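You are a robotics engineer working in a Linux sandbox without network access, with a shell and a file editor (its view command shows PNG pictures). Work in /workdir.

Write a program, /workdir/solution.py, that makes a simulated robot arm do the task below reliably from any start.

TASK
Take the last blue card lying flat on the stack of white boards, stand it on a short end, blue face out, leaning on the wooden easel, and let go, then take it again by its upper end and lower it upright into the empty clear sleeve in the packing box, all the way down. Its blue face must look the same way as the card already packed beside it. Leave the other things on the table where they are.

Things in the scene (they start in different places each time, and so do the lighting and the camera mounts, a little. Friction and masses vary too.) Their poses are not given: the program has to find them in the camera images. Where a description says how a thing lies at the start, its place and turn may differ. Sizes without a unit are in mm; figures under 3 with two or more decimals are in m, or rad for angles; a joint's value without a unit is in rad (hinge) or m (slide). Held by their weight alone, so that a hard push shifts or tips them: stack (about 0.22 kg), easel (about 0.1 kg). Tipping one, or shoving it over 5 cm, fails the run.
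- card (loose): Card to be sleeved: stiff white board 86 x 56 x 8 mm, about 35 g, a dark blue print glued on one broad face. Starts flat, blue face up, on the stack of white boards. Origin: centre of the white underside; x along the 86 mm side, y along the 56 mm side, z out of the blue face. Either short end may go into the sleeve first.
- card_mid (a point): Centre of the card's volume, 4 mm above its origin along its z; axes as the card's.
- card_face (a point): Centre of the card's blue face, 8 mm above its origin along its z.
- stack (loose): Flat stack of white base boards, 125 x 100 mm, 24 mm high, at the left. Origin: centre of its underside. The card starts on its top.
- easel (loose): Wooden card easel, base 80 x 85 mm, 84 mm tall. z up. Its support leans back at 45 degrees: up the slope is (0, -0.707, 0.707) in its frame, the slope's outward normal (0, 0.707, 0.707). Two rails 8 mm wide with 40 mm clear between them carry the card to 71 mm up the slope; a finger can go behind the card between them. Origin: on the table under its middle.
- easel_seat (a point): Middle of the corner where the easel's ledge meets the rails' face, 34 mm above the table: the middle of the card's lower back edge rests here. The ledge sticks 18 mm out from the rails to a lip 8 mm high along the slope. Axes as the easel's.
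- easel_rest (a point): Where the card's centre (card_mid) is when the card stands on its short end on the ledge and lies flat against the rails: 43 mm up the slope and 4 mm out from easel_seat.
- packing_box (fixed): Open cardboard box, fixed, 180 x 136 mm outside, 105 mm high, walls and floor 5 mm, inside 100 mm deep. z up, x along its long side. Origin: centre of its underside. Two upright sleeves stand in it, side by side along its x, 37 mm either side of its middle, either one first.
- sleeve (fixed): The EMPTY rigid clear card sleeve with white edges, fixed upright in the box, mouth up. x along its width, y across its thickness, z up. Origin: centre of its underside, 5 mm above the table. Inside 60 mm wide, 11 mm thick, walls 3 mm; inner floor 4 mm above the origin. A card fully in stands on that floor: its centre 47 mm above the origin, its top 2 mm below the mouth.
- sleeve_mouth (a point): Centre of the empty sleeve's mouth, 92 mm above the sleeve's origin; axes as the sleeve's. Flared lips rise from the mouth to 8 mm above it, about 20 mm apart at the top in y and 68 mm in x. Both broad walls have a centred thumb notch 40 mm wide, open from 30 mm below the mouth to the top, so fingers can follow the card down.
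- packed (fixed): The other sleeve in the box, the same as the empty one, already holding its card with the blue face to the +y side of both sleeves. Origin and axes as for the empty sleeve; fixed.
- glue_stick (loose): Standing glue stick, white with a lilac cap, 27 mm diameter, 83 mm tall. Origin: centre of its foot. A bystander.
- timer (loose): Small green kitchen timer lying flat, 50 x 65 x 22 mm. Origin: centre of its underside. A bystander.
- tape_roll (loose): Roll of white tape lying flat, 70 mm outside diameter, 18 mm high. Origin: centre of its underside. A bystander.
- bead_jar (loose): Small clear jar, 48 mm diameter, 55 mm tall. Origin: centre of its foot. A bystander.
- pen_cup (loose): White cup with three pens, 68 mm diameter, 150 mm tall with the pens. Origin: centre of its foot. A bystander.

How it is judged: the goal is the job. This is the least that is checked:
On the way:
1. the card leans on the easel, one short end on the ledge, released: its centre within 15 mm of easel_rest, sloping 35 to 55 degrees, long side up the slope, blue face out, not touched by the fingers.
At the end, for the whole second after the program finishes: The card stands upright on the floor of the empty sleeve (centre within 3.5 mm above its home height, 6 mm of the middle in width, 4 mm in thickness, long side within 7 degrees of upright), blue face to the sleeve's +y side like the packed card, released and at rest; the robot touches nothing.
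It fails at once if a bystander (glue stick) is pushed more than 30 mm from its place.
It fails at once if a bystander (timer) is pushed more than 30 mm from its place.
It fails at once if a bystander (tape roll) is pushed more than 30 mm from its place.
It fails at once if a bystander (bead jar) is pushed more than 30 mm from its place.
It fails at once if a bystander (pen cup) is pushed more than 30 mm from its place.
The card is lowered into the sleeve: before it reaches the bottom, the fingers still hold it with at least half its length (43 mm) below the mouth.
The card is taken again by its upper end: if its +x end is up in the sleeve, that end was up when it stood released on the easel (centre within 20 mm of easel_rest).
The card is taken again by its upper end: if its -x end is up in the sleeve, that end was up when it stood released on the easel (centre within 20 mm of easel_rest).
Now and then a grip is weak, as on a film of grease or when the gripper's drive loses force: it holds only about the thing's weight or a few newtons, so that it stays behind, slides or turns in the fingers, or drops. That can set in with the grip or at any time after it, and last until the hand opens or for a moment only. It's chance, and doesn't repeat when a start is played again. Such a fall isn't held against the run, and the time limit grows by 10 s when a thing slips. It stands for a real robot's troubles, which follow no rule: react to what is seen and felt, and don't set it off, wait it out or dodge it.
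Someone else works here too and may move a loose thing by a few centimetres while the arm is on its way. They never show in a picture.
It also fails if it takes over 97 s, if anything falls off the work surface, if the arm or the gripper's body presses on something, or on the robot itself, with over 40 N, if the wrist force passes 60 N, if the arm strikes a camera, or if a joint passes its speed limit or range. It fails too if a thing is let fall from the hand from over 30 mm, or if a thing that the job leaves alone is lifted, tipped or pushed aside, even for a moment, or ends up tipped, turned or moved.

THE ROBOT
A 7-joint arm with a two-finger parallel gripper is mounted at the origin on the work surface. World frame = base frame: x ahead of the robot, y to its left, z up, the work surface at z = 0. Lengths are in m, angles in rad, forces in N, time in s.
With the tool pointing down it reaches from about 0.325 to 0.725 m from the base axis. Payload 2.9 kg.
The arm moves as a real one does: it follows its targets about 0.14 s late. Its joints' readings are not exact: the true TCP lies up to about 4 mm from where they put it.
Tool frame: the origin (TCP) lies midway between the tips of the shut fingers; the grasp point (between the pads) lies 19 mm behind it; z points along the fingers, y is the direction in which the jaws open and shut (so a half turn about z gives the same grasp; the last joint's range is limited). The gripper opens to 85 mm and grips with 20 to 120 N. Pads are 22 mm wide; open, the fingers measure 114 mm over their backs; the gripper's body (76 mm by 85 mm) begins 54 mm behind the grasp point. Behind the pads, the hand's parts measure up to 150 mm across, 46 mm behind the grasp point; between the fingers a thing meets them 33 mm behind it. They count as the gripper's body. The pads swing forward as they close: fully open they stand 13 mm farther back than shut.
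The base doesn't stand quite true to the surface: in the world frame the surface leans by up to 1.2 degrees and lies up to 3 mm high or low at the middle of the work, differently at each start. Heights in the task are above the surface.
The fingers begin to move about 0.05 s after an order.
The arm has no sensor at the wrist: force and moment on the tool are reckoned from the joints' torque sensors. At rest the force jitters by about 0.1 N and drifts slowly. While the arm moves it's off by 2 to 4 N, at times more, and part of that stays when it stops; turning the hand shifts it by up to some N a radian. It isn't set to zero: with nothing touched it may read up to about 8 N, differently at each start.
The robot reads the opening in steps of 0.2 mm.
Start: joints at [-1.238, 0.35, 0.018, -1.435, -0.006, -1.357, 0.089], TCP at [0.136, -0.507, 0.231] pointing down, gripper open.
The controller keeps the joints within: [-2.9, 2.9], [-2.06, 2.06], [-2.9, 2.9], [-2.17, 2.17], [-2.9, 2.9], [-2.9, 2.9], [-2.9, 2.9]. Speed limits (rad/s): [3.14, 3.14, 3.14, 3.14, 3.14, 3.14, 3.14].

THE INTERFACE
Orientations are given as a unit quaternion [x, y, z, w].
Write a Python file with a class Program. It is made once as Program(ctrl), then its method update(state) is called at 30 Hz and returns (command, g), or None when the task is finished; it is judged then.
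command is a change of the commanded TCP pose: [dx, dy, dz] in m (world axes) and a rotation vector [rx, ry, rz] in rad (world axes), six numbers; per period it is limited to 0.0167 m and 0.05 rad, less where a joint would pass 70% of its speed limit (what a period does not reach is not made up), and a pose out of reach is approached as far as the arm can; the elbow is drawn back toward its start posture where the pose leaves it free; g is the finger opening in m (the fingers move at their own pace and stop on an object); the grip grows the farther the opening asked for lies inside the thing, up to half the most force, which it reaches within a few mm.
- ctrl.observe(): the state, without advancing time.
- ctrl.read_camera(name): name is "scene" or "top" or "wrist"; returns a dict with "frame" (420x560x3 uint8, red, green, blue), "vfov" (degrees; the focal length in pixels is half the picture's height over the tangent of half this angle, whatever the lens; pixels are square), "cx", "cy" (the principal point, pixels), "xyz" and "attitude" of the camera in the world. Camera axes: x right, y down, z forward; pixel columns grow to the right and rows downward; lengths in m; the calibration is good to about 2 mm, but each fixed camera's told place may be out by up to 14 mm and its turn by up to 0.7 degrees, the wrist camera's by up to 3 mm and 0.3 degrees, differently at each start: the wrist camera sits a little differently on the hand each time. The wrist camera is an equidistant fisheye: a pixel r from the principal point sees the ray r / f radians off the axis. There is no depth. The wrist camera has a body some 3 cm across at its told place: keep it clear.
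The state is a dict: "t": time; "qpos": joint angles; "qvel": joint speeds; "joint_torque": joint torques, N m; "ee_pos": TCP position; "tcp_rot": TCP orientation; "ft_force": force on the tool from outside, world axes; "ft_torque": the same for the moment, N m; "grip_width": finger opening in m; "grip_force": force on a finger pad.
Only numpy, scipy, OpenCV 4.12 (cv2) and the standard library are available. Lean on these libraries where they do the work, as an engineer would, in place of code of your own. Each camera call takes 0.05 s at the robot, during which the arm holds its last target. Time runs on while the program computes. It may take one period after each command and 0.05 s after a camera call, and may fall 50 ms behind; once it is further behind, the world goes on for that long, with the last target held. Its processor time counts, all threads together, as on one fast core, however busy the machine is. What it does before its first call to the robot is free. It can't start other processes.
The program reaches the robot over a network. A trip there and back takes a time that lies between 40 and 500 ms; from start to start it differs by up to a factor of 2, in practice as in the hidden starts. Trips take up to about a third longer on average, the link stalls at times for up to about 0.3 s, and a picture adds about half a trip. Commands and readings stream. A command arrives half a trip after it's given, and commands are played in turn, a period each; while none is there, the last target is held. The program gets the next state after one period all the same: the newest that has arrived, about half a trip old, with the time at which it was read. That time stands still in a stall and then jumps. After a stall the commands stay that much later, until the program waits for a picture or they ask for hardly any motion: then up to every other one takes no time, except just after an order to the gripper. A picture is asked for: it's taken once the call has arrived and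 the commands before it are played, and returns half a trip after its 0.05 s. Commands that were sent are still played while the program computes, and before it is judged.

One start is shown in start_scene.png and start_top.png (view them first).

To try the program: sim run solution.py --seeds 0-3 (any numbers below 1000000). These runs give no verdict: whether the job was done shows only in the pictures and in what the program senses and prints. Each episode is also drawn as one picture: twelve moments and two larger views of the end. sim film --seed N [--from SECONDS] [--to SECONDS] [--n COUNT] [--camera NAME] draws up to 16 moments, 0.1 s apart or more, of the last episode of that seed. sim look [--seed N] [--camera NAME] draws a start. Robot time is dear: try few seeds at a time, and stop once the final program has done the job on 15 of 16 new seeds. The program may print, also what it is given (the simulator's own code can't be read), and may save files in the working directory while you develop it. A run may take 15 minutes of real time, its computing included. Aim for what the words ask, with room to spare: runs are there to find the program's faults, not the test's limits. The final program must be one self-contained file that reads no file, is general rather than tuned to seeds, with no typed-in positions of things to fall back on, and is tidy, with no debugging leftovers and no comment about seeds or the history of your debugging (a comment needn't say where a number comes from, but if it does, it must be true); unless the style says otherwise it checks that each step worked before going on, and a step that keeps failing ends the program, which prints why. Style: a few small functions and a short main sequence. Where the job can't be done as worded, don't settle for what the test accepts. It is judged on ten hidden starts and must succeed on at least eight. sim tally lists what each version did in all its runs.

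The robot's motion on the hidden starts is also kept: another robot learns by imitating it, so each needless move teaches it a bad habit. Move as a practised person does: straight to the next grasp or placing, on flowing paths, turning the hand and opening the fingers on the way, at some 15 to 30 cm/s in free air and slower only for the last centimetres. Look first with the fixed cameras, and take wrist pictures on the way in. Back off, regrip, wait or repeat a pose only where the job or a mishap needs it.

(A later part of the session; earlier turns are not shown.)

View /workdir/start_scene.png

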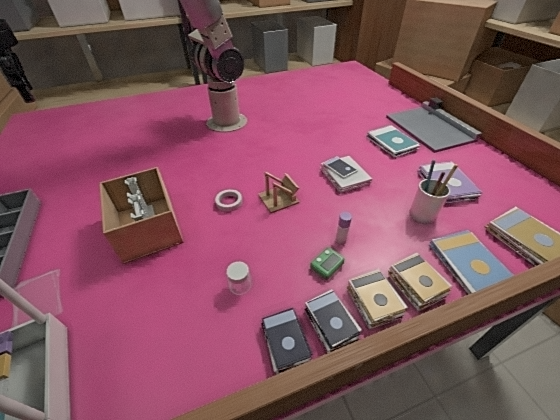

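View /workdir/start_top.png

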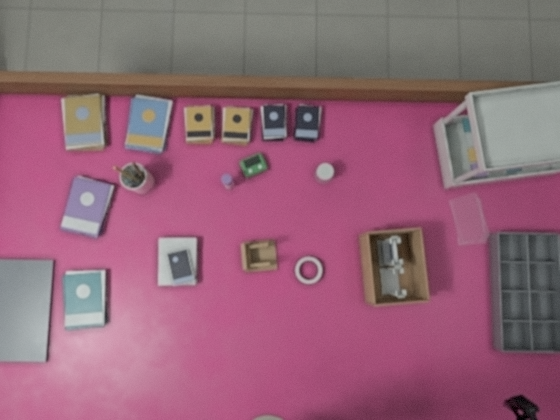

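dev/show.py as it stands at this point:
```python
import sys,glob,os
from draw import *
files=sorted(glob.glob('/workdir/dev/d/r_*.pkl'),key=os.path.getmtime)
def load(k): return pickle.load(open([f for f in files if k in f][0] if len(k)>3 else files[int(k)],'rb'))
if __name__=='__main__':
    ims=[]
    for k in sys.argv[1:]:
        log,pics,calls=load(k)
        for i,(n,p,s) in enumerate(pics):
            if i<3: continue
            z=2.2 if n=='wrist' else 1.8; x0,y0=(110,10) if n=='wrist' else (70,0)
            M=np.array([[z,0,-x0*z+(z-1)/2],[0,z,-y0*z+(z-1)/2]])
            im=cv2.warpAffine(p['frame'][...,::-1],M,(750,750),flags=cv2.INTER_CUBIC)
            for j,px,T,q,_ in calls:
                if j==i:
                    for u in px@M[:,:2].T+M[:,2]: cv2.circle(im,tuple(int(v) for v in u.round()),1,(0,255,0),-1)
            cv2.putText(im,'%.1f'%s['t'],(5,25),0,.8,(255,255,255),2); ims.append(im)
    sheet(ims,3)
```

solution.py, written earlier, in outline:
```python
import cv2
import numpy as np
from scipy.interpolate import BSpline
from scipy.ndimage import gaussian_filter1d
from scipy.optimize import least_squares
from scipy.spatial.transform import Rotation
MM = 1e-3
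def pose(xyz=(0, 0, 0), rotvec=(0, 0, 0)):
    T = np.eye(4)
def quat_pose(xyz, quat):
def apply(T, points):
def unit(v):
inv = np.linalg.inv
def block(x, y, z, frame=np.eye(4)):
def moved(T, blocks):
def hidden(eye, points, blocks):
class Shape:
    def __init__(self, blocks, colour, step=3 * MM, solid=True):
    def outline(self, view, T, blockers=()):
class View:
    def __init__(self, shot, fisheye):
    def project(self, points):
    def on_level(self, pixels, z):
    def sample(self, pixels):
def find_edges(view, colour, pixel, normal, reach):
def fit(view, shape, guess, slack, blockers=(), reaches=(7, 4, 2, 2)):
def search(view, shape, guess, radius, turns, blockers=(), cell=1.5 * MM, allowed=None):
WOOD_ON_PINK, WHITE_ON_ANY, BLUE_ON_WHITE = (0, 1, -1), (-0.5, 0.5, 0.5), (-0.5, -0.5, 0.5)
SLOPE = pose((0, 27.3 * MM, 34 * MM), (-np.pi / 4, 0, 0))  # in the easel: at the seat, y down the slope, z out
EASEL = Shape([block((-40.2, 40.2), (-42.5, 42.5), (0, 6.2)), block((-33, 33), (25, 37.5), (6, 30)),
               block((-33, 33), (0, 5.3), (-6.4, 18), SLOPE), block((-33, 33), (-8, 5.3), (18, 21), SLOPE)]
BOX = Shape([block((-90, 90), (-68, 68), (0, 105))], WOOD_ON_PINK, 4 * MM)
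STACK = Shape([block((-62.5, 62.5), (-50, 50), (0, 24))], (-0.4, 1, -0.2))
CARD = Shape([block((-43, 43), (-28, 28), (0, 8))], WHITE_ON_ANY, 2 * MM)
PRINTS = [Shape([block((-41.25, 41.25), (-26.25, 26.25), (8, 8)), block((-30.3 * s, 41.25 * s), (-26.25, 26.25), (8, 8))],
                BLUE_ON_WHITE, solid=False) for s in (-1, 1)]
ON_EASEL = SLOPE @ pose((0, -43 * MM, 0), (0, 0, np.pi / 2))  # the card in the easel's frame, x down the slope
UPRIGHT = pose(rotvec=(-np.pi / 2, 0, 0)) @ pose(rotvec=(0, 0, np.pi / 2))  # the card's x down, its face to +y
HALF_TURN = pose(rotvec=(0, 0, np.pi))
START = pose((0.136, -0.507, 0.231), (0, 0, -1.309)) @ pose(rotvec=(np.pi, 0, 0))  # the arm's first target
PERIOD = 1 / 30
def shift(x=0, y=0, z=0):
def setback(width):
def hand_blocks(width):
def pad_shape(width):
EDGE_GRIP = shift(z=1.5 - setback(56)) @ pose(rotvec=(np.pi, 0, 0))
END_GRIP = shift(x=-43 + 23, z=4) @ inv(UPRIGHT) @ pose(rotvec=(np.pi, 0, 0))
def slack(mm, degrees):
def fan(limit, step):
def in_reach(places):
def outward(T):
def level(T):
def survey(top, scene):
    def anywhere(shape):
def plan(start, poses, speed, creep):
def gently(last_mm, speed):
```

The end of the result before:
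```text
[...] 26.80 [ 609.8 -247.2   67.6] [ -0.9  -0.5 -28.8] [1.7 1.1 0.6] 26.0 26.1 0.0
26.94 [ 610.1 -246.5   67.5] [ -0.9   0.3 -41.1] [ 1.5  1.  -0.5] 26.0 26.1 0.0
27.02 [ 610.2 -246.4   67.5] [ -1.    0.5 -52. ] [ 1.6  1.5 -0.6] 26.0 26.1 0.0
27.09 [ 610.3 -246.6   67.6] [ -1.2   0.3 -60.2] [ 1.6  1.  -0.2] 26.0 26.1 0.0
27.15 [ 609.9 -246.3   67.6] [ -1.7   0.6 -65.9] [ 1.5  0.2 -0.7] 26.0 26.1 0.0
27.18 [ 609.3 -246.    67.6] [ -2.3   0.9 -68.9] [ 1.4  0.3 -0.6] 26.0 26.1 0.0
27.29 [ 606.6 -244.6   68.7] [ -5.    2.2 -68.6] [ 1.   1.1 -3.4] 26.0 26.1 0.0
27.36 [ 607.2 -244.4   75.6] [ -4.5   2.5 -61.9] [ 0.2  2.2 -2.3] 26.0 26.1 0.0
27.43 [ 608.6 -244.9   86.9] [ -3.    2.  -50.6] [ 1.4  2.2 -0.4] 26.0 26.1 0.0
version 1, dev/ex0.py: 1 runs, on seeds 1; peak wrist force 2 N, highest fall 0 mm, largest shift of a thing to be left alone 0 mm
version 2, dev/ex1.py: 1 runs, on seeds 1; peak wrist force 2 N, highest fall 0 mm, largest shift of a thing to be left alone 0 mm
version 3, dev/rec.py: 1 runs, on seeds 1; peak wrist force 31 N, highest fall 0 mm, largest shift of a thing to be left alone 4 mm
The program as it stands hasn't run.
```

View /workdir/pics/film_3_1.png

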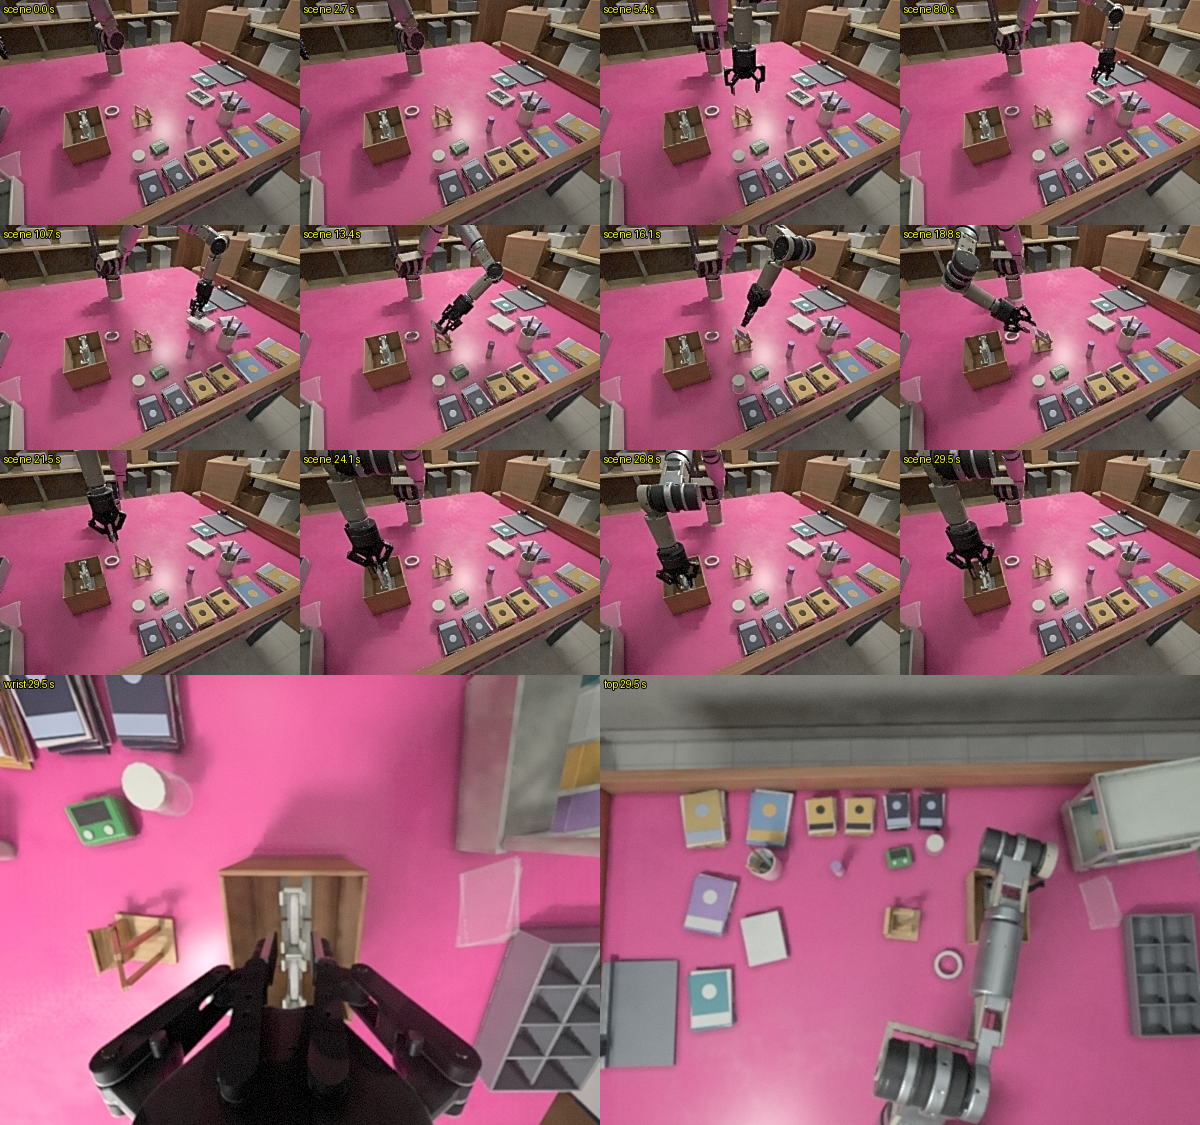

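```bash
cd /workdir/dev; cat > tq.py <<'E'
from show import *
log,pics,calls=load(sys.argv[1]); st=int(sys.argv[2]); rs=list(map(float,sys.argv[3:]))
for l in log[::st]:
    if any(a<=l['t']<=b for a,b in zip(rs[::2],rs[1::2])):
        print('%.2f'%l['t'],(l['ee_pos']*1e3).round(1),l['qpos'].round(3),l['qvel'].round(2))
E
python3 tq.py -1 2 6.4 9.5 12.6 14.6
cat > lin.py <<'E'
import sys;sys.path.insert(0,'/workdir')
from show import *
import solution as S
from solution import *
log,pics,calls=load('0.4593_0.0101')
for gam in (1,1.5,2.2):
    def V(i):
        p=pics[i][1]; v=View(dict(p,frame=150*(p['frame']/150.)**gam/gam**.5),True); return v
    v=V(2); M=v.pose=inv(quat_pose(pics[2][2]['ee_pos'],pics[2][2]['tcp_rot']))@v.pose
    T,q=fit(v,pad_shape(85.3),np.eye(4),slack(3,.15),reaches=(12,8,4,2)); print(gam,'pads',T[:3,3]*1e3,q)
    for j,sh in ((1,PRINTS[1]),(2,PRINTS[1]),(3,EASEL),(4,EASEL),(7,BOX)):
        i,_,T0,_,vp=calls[j]; v=V(i); v.pose=vp
        T,q=fit(v,sh,T0,slack(5,.6),moved(pics[i] and vp@inv(M),hand_blocks(pics[i][2]['grip_width']*1e3)) if j!=2 else ());print(j,T[:3,3]*1e3,q)
        if j in(1,2):
            pts,px,n=sh.outline(v,T); s,st=find_edges(v,sh.colour,px,n,2)
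            print('    ',[(np.median(s[m]).round(2),np.median(st[m]).round()) for m in (pts[:,0]>.041,abs(pts[:,0]+.0303)<1e-5,pts[:,0]<-.041,(pts[:,1]>.026)&(pts[:,0]>0),(pts[:,1]>.026)&(pts[:,0]<0),(pts[:,1]<-.026)&(pts[:,0]>0),(pts[:,1]<-.026)&(pts[:,0]<0)) if m.any()])
p=pics[4][1]['frame'];print(p[240,200:216].T);print(p[196:214,280].T)
p=pics[3][1]['frame'];print(p[180,258:274].T)
E
python3 lin.py | sed 's/np.float..//g'
```

```text
6.42 [502.6 281.5 117.6] [ 0.346  0.502  0.348 -1.529 -0.185 -1.135  0.616] [ 0.52  0.08  0.03 -0.03 -0.01  0.1   0.3 ]
6.48 [493.6 299.2 114.2] [ 0.379  0.507  0.349 -1.53  -0.187 -1.129  0.635] [ 0.48  0.09  0.   -0.01 -0.02  0.08  0.27]
6.55 [485.3 314.4 111.1] [ 0.409  0.513  0.349 -1.53  -0.189 -1.124  0.651] [ 0.43  0.08 -0.01 -0.   -0.02  0.07  0.24]
7.24 [464.6 348.9  96.6] [ 0.513  0.543  0.304 -1.518 -0.177 -1.107  0.687] [ 0.01  0.    0.    0.    0.01  0.02 -0.  ]
7.29 [464.4 349.5  96.5] [ 0.514  0.544  0.304 -1.518 -0.177 -1.107  0.687] [ 0.02  0.    0.    0.    0.01  0.   -0.  ]
7.36 [463.8 350.4  96.5] [ 0.516  0.544  0.304 -1.518 -0.176 -1.107  0.687] [ 0.03  0.    0.    0.    0.   -0.   -0.  ]
7.42 [462.9 351.6  96.4] [ 0.518  0.544  0.304 -1.518 -0.176 -1.107  0.687] [ 0.04  0.    0.    0.    0.    0.   -0.  ]
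7.47 [462.1 352.7  96.4] [ 0.52   0.544  0.305 -1.518 -0.176 -1.107  0.687] [-0.    0.    0.04  0.    0.01  0.    0.  ]
7.54 [461.9 353.   96.4] [ 0.52   0.544  0.305 -1.518 -0.176 -1.107  0.687] [-0.    0.   -0.01  0.01 -0.    0.    0.  ]
7.65 [462.3 352.7  96.4] [ 0.52   0.544  0.304 -1.517 -0.174 -1.107  0.686] [ 0.01  0.02 -0.01  0.03  0.04  0.   -0.03]
7.72 [462.5 353.4  96. ] [ 0.523  0.546  0.3   -1.515 -0.172 -1.106  0.683] [ 0.07  0.04 -0.08  0.04  0.03  0.02 -0.05]
7.78 [463.  354.6  94.6] [ 0.526  0.55   0.297 -1.512 -0.17  -1.104  0.679] [ 0.02  0.09 -0.04  0.07  0.03  0.04 -0.07]
7.83 [464.5 355.3  92.6] [ 0.526  0.556  0.294 -1.508 -0.168 -1.102  0.675] [-0.    0.13 -0.05  0.08  0.02  0.06 -0.09]
7.85 [465.2 355.5  91.7] [ 0.526  0.558  0.293 -1.507 -0.168 -1.101  0.674] [-0.    0.15 -0.06  0.09  0.02  0.07 -0.09]
7.92 [469.6 354.3  86.9] [ 0.526  0.57   0.285 -1.5   -0.167 -1.094  0.667] [-0.02  0.21 -0.15  0.11 -0.01  0.11 -0.11]
8.03 [480.1 349.4  74.8] [ 0.522  0.597  0.269 -1.489 -0.167 -1.079  0.655] [-0.05  0.28 -0.14  0.1   0.    0.17 -0.11]
8.09 [486.4 345.9  65.9] [ 0.519  0.616  0.26  -1.483 -0.167 -1.067  0.649] [-0.04  0.27 -0.16  0.08  0.    0.19 -0.09]
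8.18 [494.1 340.3  54.4] [ 0.516  0.638  0.244 -1.477 -0.167 -1.05   0.642] [-0.02  0.21 -0.17  0.04  0.    0.16 -0.06]
8.23 [497.2 337.9  49.4] [ 0.513  0.647  0.24  -1.476 -0.167 -1.042  0.639] [-0.05  0.17 -0.08  0.04  0.01  0.17 -0.05]
8.30 [500.6 335.4  44. ] [ 0.51   0.657  0.235 -1.474 -0.167 -1.033  0.636] [-0.05  0.12 -0.05  0.01 -0.    0.11 -0.04]
8.37 [503.5 333.4  40. ] [ 0.507  0.665  0.231 -1.473 -0.167 -1.025  0.634] [ 0.    0.11 -0.08  0.01 -0.01  0.12 -0.04]
8.45 [504.4 333.9  34.7] [ 0.511  0.673  0.226 -1.473 -0.167 -1.016  0.631] [ 0.07  0.1  -0.05 -0.    0.04  0.11 -0.03]
8.48 [504.2 334.7  32.7] [ 0.513  0.677  0.224 -1.473 -0.165 -1.012  0.63 ] [ 0.08  0.1  -0.07 -0.    0.03  0.11 -0.03]
8.55 [503.6 336.3  29.1] [ 0.519  0.683  0.219 -1.473 -0.163 -1.005  0.628] [ 0.09  0.08 -0.07 -0.    0.03  0.09 -0.03]
8.64 [502.5 338.8  25.1] [ 0.527  0.689  0.213 -1.473 -0.16  -0.998  0.625] [ 0.1   0.06 -0.07  0.    0.04  0.07 -0.03]
8.70 [501.4 340.7  23. ] [ 0.533  0.693  0.209 -1.473 -0.158 -0.994  0.623] [ 0.1   0.06 -0.05 -0.    0.04  0.07 -0.03]
8.77 [499.7 343.8  20.8] [ 0.538  0.696  0.209 -1.473 -0.155 -0.99   0.621] [ 0.01  0.05  0.09  0.01  0.04  0.06 -0.03]
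8.83 [499.1 346.3  18.8] [ 0.541  0.699  0.207 -1.473 -0.152 -0.984  0.62 ] [ 0.03  0.04 -0.07  0.    0.03  0.06 -0.03]
8.90 [500.4 343.7  17.7] [ 0.542  0.701  0.201 -1.473 -0.15  -0.982  0.618] [ 0.01  0.02 -0.1  -0.    0.03  0.   -0.03]
8.97 [501.1 340.8  16.9] [ 0.542  0.702  0.194 -1.473 -0.147 -0.982  0.615] [ 0.01  0.01 -0.07  0.    0.04 -0.01 -0.03]
9.05 [501.2 339.2  16.5] [ 0.544  0.703  0.189 -1.473 -0.144 -0.984  0.613] [ 0.03  0.01 -0.06  0.01  0.04  0.03 -0.03]
9.11 [501.6 339.1  16.7] [ 0.546  0.704  0.186 -1.472 -0.142 -0.983  0.612] [ 0.04  0.01 -0.06  0.02  0.04  0.01 -0.03]
9.18 [501.8 339.2  16.7] [ 0.549  0.704  0.182 -1.47  -0.139 -0.983  0.61 ] [ 0.04  0.01 -0.06  0.02  0.04  0.   -0.03]
9.24 [501.8 339.4  16.7] [ 0.551  0.705  0.178 -1.469 -0.137 -0.982  0.608] [ 0.03  0.01 -0.05  0.01  0.04  0.   -0.03]
9.31 [502.1 339.   16.7] [ 0.553  0.705  0.175 -1.468 -0.134 -0.982  0.606] [ 0.03  0.01 -0.05  0.01  0.04  0.   -0.03]
9.38 [502.3 338.8  16.7] [ 0.555  0.705  0.171 -1.468 -0.132 -0.982  0.604] [ 0.03  0.01 -0.05  0.01  0.04  0.   -0.03]
9.45 [502.4 338.8  16.7] [ 0.557  0.706  0.168 -1.467 -0.129 -0.982  0.602] [ 0.03  0.01 -0.05  0.01  0.04  0.   -0.03]
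9.48 [502.4 338.8  16.8] [ 0.558  0.706  0.166 -1.466 -0.128 -0.982  0.601] [ 0.03  0.01 -0.05  0.01  0.04 -0.   -0.02]
12.66 [529.2   6.  132.6] [ 0.419  0.687  0.03  -1.51  -0.654 -1.475 -0.744] [-0.04 -0.   -0.   -0.    0.01  0.01  0.  ]
12.72 [529.2   4.9 132.6] [ 0.417  0.687  0.03  -1.51  -0.654 -1.475 -0.744] [-0.02  0.   -0.   -0.    0.   -0.    0.  ]
12.81 [529.1   4.3 132.6] [ 0.416  0.687  0.03  -1.51  -0.654 -1.475 -0.744] [-0.  0. -0.  0.  0.  0.  0.]
12.85 [529.1   4.1 132.7] [ 0.416  0.687  0.029 -1.51  -0.654 -1.475 -0.744] [ 0.01 -0.   -0.03  0.    0.   -0.    0.  ]
12.92 [529.4   3.7 133. ] [ 0.418  0.687  0.026 -1.51  -0.654 -1.473 -0.744] [ 0.03  0.   -0.06 -0.    0.    0.04 -0.03]
13.01 [530.8   2.2 133. ] [ 0.419  0.687  0.02  -1.51  -0.654 -1.467 -0.748] [-0.02  0.   -0.1  -0.    0.    0.1  -0.05]
13.04 [531.6   0.8 132.9] [ 0.419  0.687  0.016 -1.51  -0.654 -1.463 -0.75 ] [-0.01  0.03 -0.1   0.01 -0.01  0.12 -0.06]
13.11 [533.4  -1.7 129.5] [ 0.417  0.693  0.011 -1.51  -0.654 -1.452 -0.754] [-0.05  0.12 -0.08 -0.02  0.03  0.21 -0.06]
13.20 [535.1  -7.2 119.6] [ 0.41   0.707  0.003 -1.513 -0.652 -1.432 -0.759] [-0.09  0.19 -0.09 -0.03  0.01  0.24 -0.05]
13.28 [536.4 -12.2 110.2] [ 0.404  0.722 -0.004 -1.515 -0.651 -1.414 -0.762] [-0.08  0.2  -0.08 -0.02  0.01  0.23 -0.03]
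13.33 [537.3 -15.5 103.1] [ 0.4    0.733 -0.008 -1.516 -0.65  -1.401 -0.763] [-0.07  0.19 -0.07 -0.01  0.02  0.2  -0.01]
13.41 [538.3 -19.2  95.2] [ 0.396  0.746 -0.013 -1.517 -0.648 -1.387 -0.763] [-0.05  0.16 -0.06 -0.    0.02  0.16 -0.  ]
13.47 [538.9 -21.9  89.3] [ 0.392  0.756 -0.017 -1.517 -0.647 -1.378 -0.763] [-0.04  0.14 -0.06 -0.    0.03  0.13  0.  ]
13.53 [539.  -23.6  85.1] [ 0.392  0.763 -0.022 -1.517 -0.645 -1.371 -0.762] [ 0.02  0.12 -0.07  0.    0.03  0.1   0.02]
13.61 [539.2 -22.5  80.3] [ 0.396  0.772 -0.025 -1.517 -0.643 -1.364 -0.76 ] [ 0.07  0.1  -0.04  0.    0.03  0.09  0.02]
13.68 [539.1 -21.   76.8] [ 0.4    0.778 -0.029 -1.517 -0.641 -1.358 -0.759] [ 0.08  0.08 -0.05  0.    0.03  0.07  0.02]
13.74 [538.9 -19.4  74. ] [ 0.406  0.783 -0.032 -1.517 -0.638 -1.354 -0.758] [ 0.08  0.07 -0.05  0.    0.03  0.06  0.01]
13.80 [538.7 -18.   72. ] [ 0.41   0.786 -0.035 -1.517 -0.636 -1.351 -0.757] [ 0.08  0.06 -0.05  0.    0.03  0.05  0.01]
13.85 [538.6 -16.6  70.5] [ 0.415  0.789 -0.038 -1.516 -0.635 -1.349 -0.757] [ 0.08  0.06 -0.05  0.02  0.03  0.05  0.01]
13.91 [539.1 -14.7  69.1] [ 0.42   0.793 -0.041 -1.515 -0.633 -1.346 -0.756] [ 0.09  0.05 -0.05  0.03  0.03  0.04  0.01]
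13.94 [539.5 -13.6  68.5] [ 0.423  0.794 -0.043 -1.513 -0.632 -1.345 -0.756] [ 0.09  0.05 -0.05  0.03  0.03  0.04  0.  ]
14.01 [539.9 -11.7  67.3] [ 0.427  0.797 -0.045 -1.512 -0.629 -1.343 -0.753] [ 0.03  0.04 -0.04  0.03  0.03  0.03  0.01]
14.10 [540.2 -12.9  66.7] [ 0.428  0.8   -0.051 -1.51  -0.626 -1.341 -0.754] [ 0.01  0.02 -0.06  0.02  0.03  0.02 -0.03]
14.14 [540.4 -13.3  66.7] [ 0.429  0.801 -0.053 -1.509 -0.625 -1.34  -0.755] [ 0.02  0.02 -0.05  0.02  0.03  0.02 -0.03]
14.21 [540.5 -13.8  66.6] [ 0.43   0.802 -0.057 -1.508 -0.623 -1.339 -0.757] [ 0.02  0.01 -0.05  0.02  0.03  0.02 -0.03]
14.33 [540.7 -14.5  66.6] [ 0.433  0.803 -0.063 -1.506 -0.619 -1.337 -0.761] [ 0.02  0.01 -0.05  0.01  0.03  0.01 -0.03]
14.40 [540.7 -14.7  66.6] [ 0.435  0.804 -0.066 -1.505 -0.617 -1.336 -0.762] [ 0.03  0.01 -0.05  0.01  0.03  0.01 -0.03]
14.47 [540.7 -14.8  66.6] [ 0.436  0.805 -0.069 -1.504 -0.615 -1.335 -0.764] [ 0.03  0.01 -0.05  0.01  0.03  0.01 -0.02]
14.53 [540.8 -14.9  66.6] [ 0.438  0.805 -0.073 -1.503 -0.613 -1.334 -0.765] [ 0.03  0.01 -0.05  0.01  0.03  0.01 -0.02]
1 pads [-3.0002 -1.0365 -1.2036] 1.0
1 [502.6637 338.7322  19.2838] 0.7738095238095238
     [((-0.03), (15.0)), ((-1.54), (11.0)), ((2.01), (11.0)), ((-0.02), (15.0)), ((0.08), (18.0)), ((-0.03), (19.0)), ((0.07), (20.0))]
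2 [529.3958   3.0039 132.5427] 0.7797619047619048
     [((-0.02), (20.0)), ((-1.95), (11.0)), ((2.08), (13.0)), ((-0.01), (19.0)), ((0.08), (17.0)), ((0.02), (16.0)), ((-0.01), (17.0))]
3 [539.5599 -11.7984   2.1765] 0.8360655737704918
4 [539.2511  -6.2708  -1.9489] 0.8037974683544303
7 [ 571.459  -245.7915   -1.8936] 1.0
1.5 pads [-3.1887 -1.0611 -0.8832] 1.0
1 [502.6968 338.8181  20.0881] 0.7916666666666666
     [((0.02), (15.0)), ((-1.92), (12.0)), ((1.64), (13.0)), ((-0.06), (14.0)), ((0.04), (20.0)), ((-0.05), (21.0)), ((0.02), (22.0))]
2 [529.4791   3.4771 132.7507] 0.7857142857142857
     [((-0.04), (22.0)), ((-2.14), (11.0)), ((1.67), (17.0)), ((0.01), (22.0)), ((-0.06), (18.0)), ((0.01), (15.0)), ((-0.05), (16.0))]
3 [539.6427 -12.1672   1.5605] 0.8351648351648352
4 [538.8497  -4.4567  -3.6939] 0.70625
7 [ 571.1464 -245.8658   -1.9308] 1.0
2.2 pads [-3.4362 -1.0972 -0.5138] 1.0
1 [502.7645 338.9217  20.9548] 0.8333333333333334
     [((0.02), (14.0)), ((-2.0), (11.0)), ((1.29), (17.0)), ((-0.08), (14.0)), ((-0.0), (22.0)), ((-0.05), (22.0)), ((0.01), (23.0))]
2 [529.6054   4.2938 133.36  ] 0.8809523809523809
     [((0.05), (25.0)), ((-2.5), (4.0)), ((0.21), (22.0)), ((-0.07), (26.0)), ((-0.31), (16.0)), ((-0.05), (14.0)), ((-0.21), (15.0))]
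3 [539.7574 -12.2658   1.1593] 0.8131868131868132
4 [538.4332  -3.2869  -4.7294] 0.525
7 [ 570.8744 -245.947    -2.0099] 0.9341317365269461
[[234 235 233 232 226 216 214 216 214 206 189 152 106  76  69  70]
 [ 99 101  99 102 103 106 122 147 168 178 172 142 100  70  64  66]
 [158 159 158 158 156 152 158 172 183 185 176 146 104  76  72  74]]
[[208 209 209 215 213 211 199 190 187 189 188 184 169 125  78  66  60  62]
 [ 87  88  89  97  97 100  97  99 112 131 146 153 146 106  61  50  45  48]
 [136 137 137 143 141 141 134 130 136 148 156 160 152 112  69  60  56  60]]
[[159 157 160 154 159 169 172 150 105  86  80  78  85  81  87  85]
 [153 152 154 149 154 164 167 145 100  81  75  73  80  77  83  81]
 [150 149 151 146 151 162 166 146 103  86  82  81  88  85  91  89]]
```

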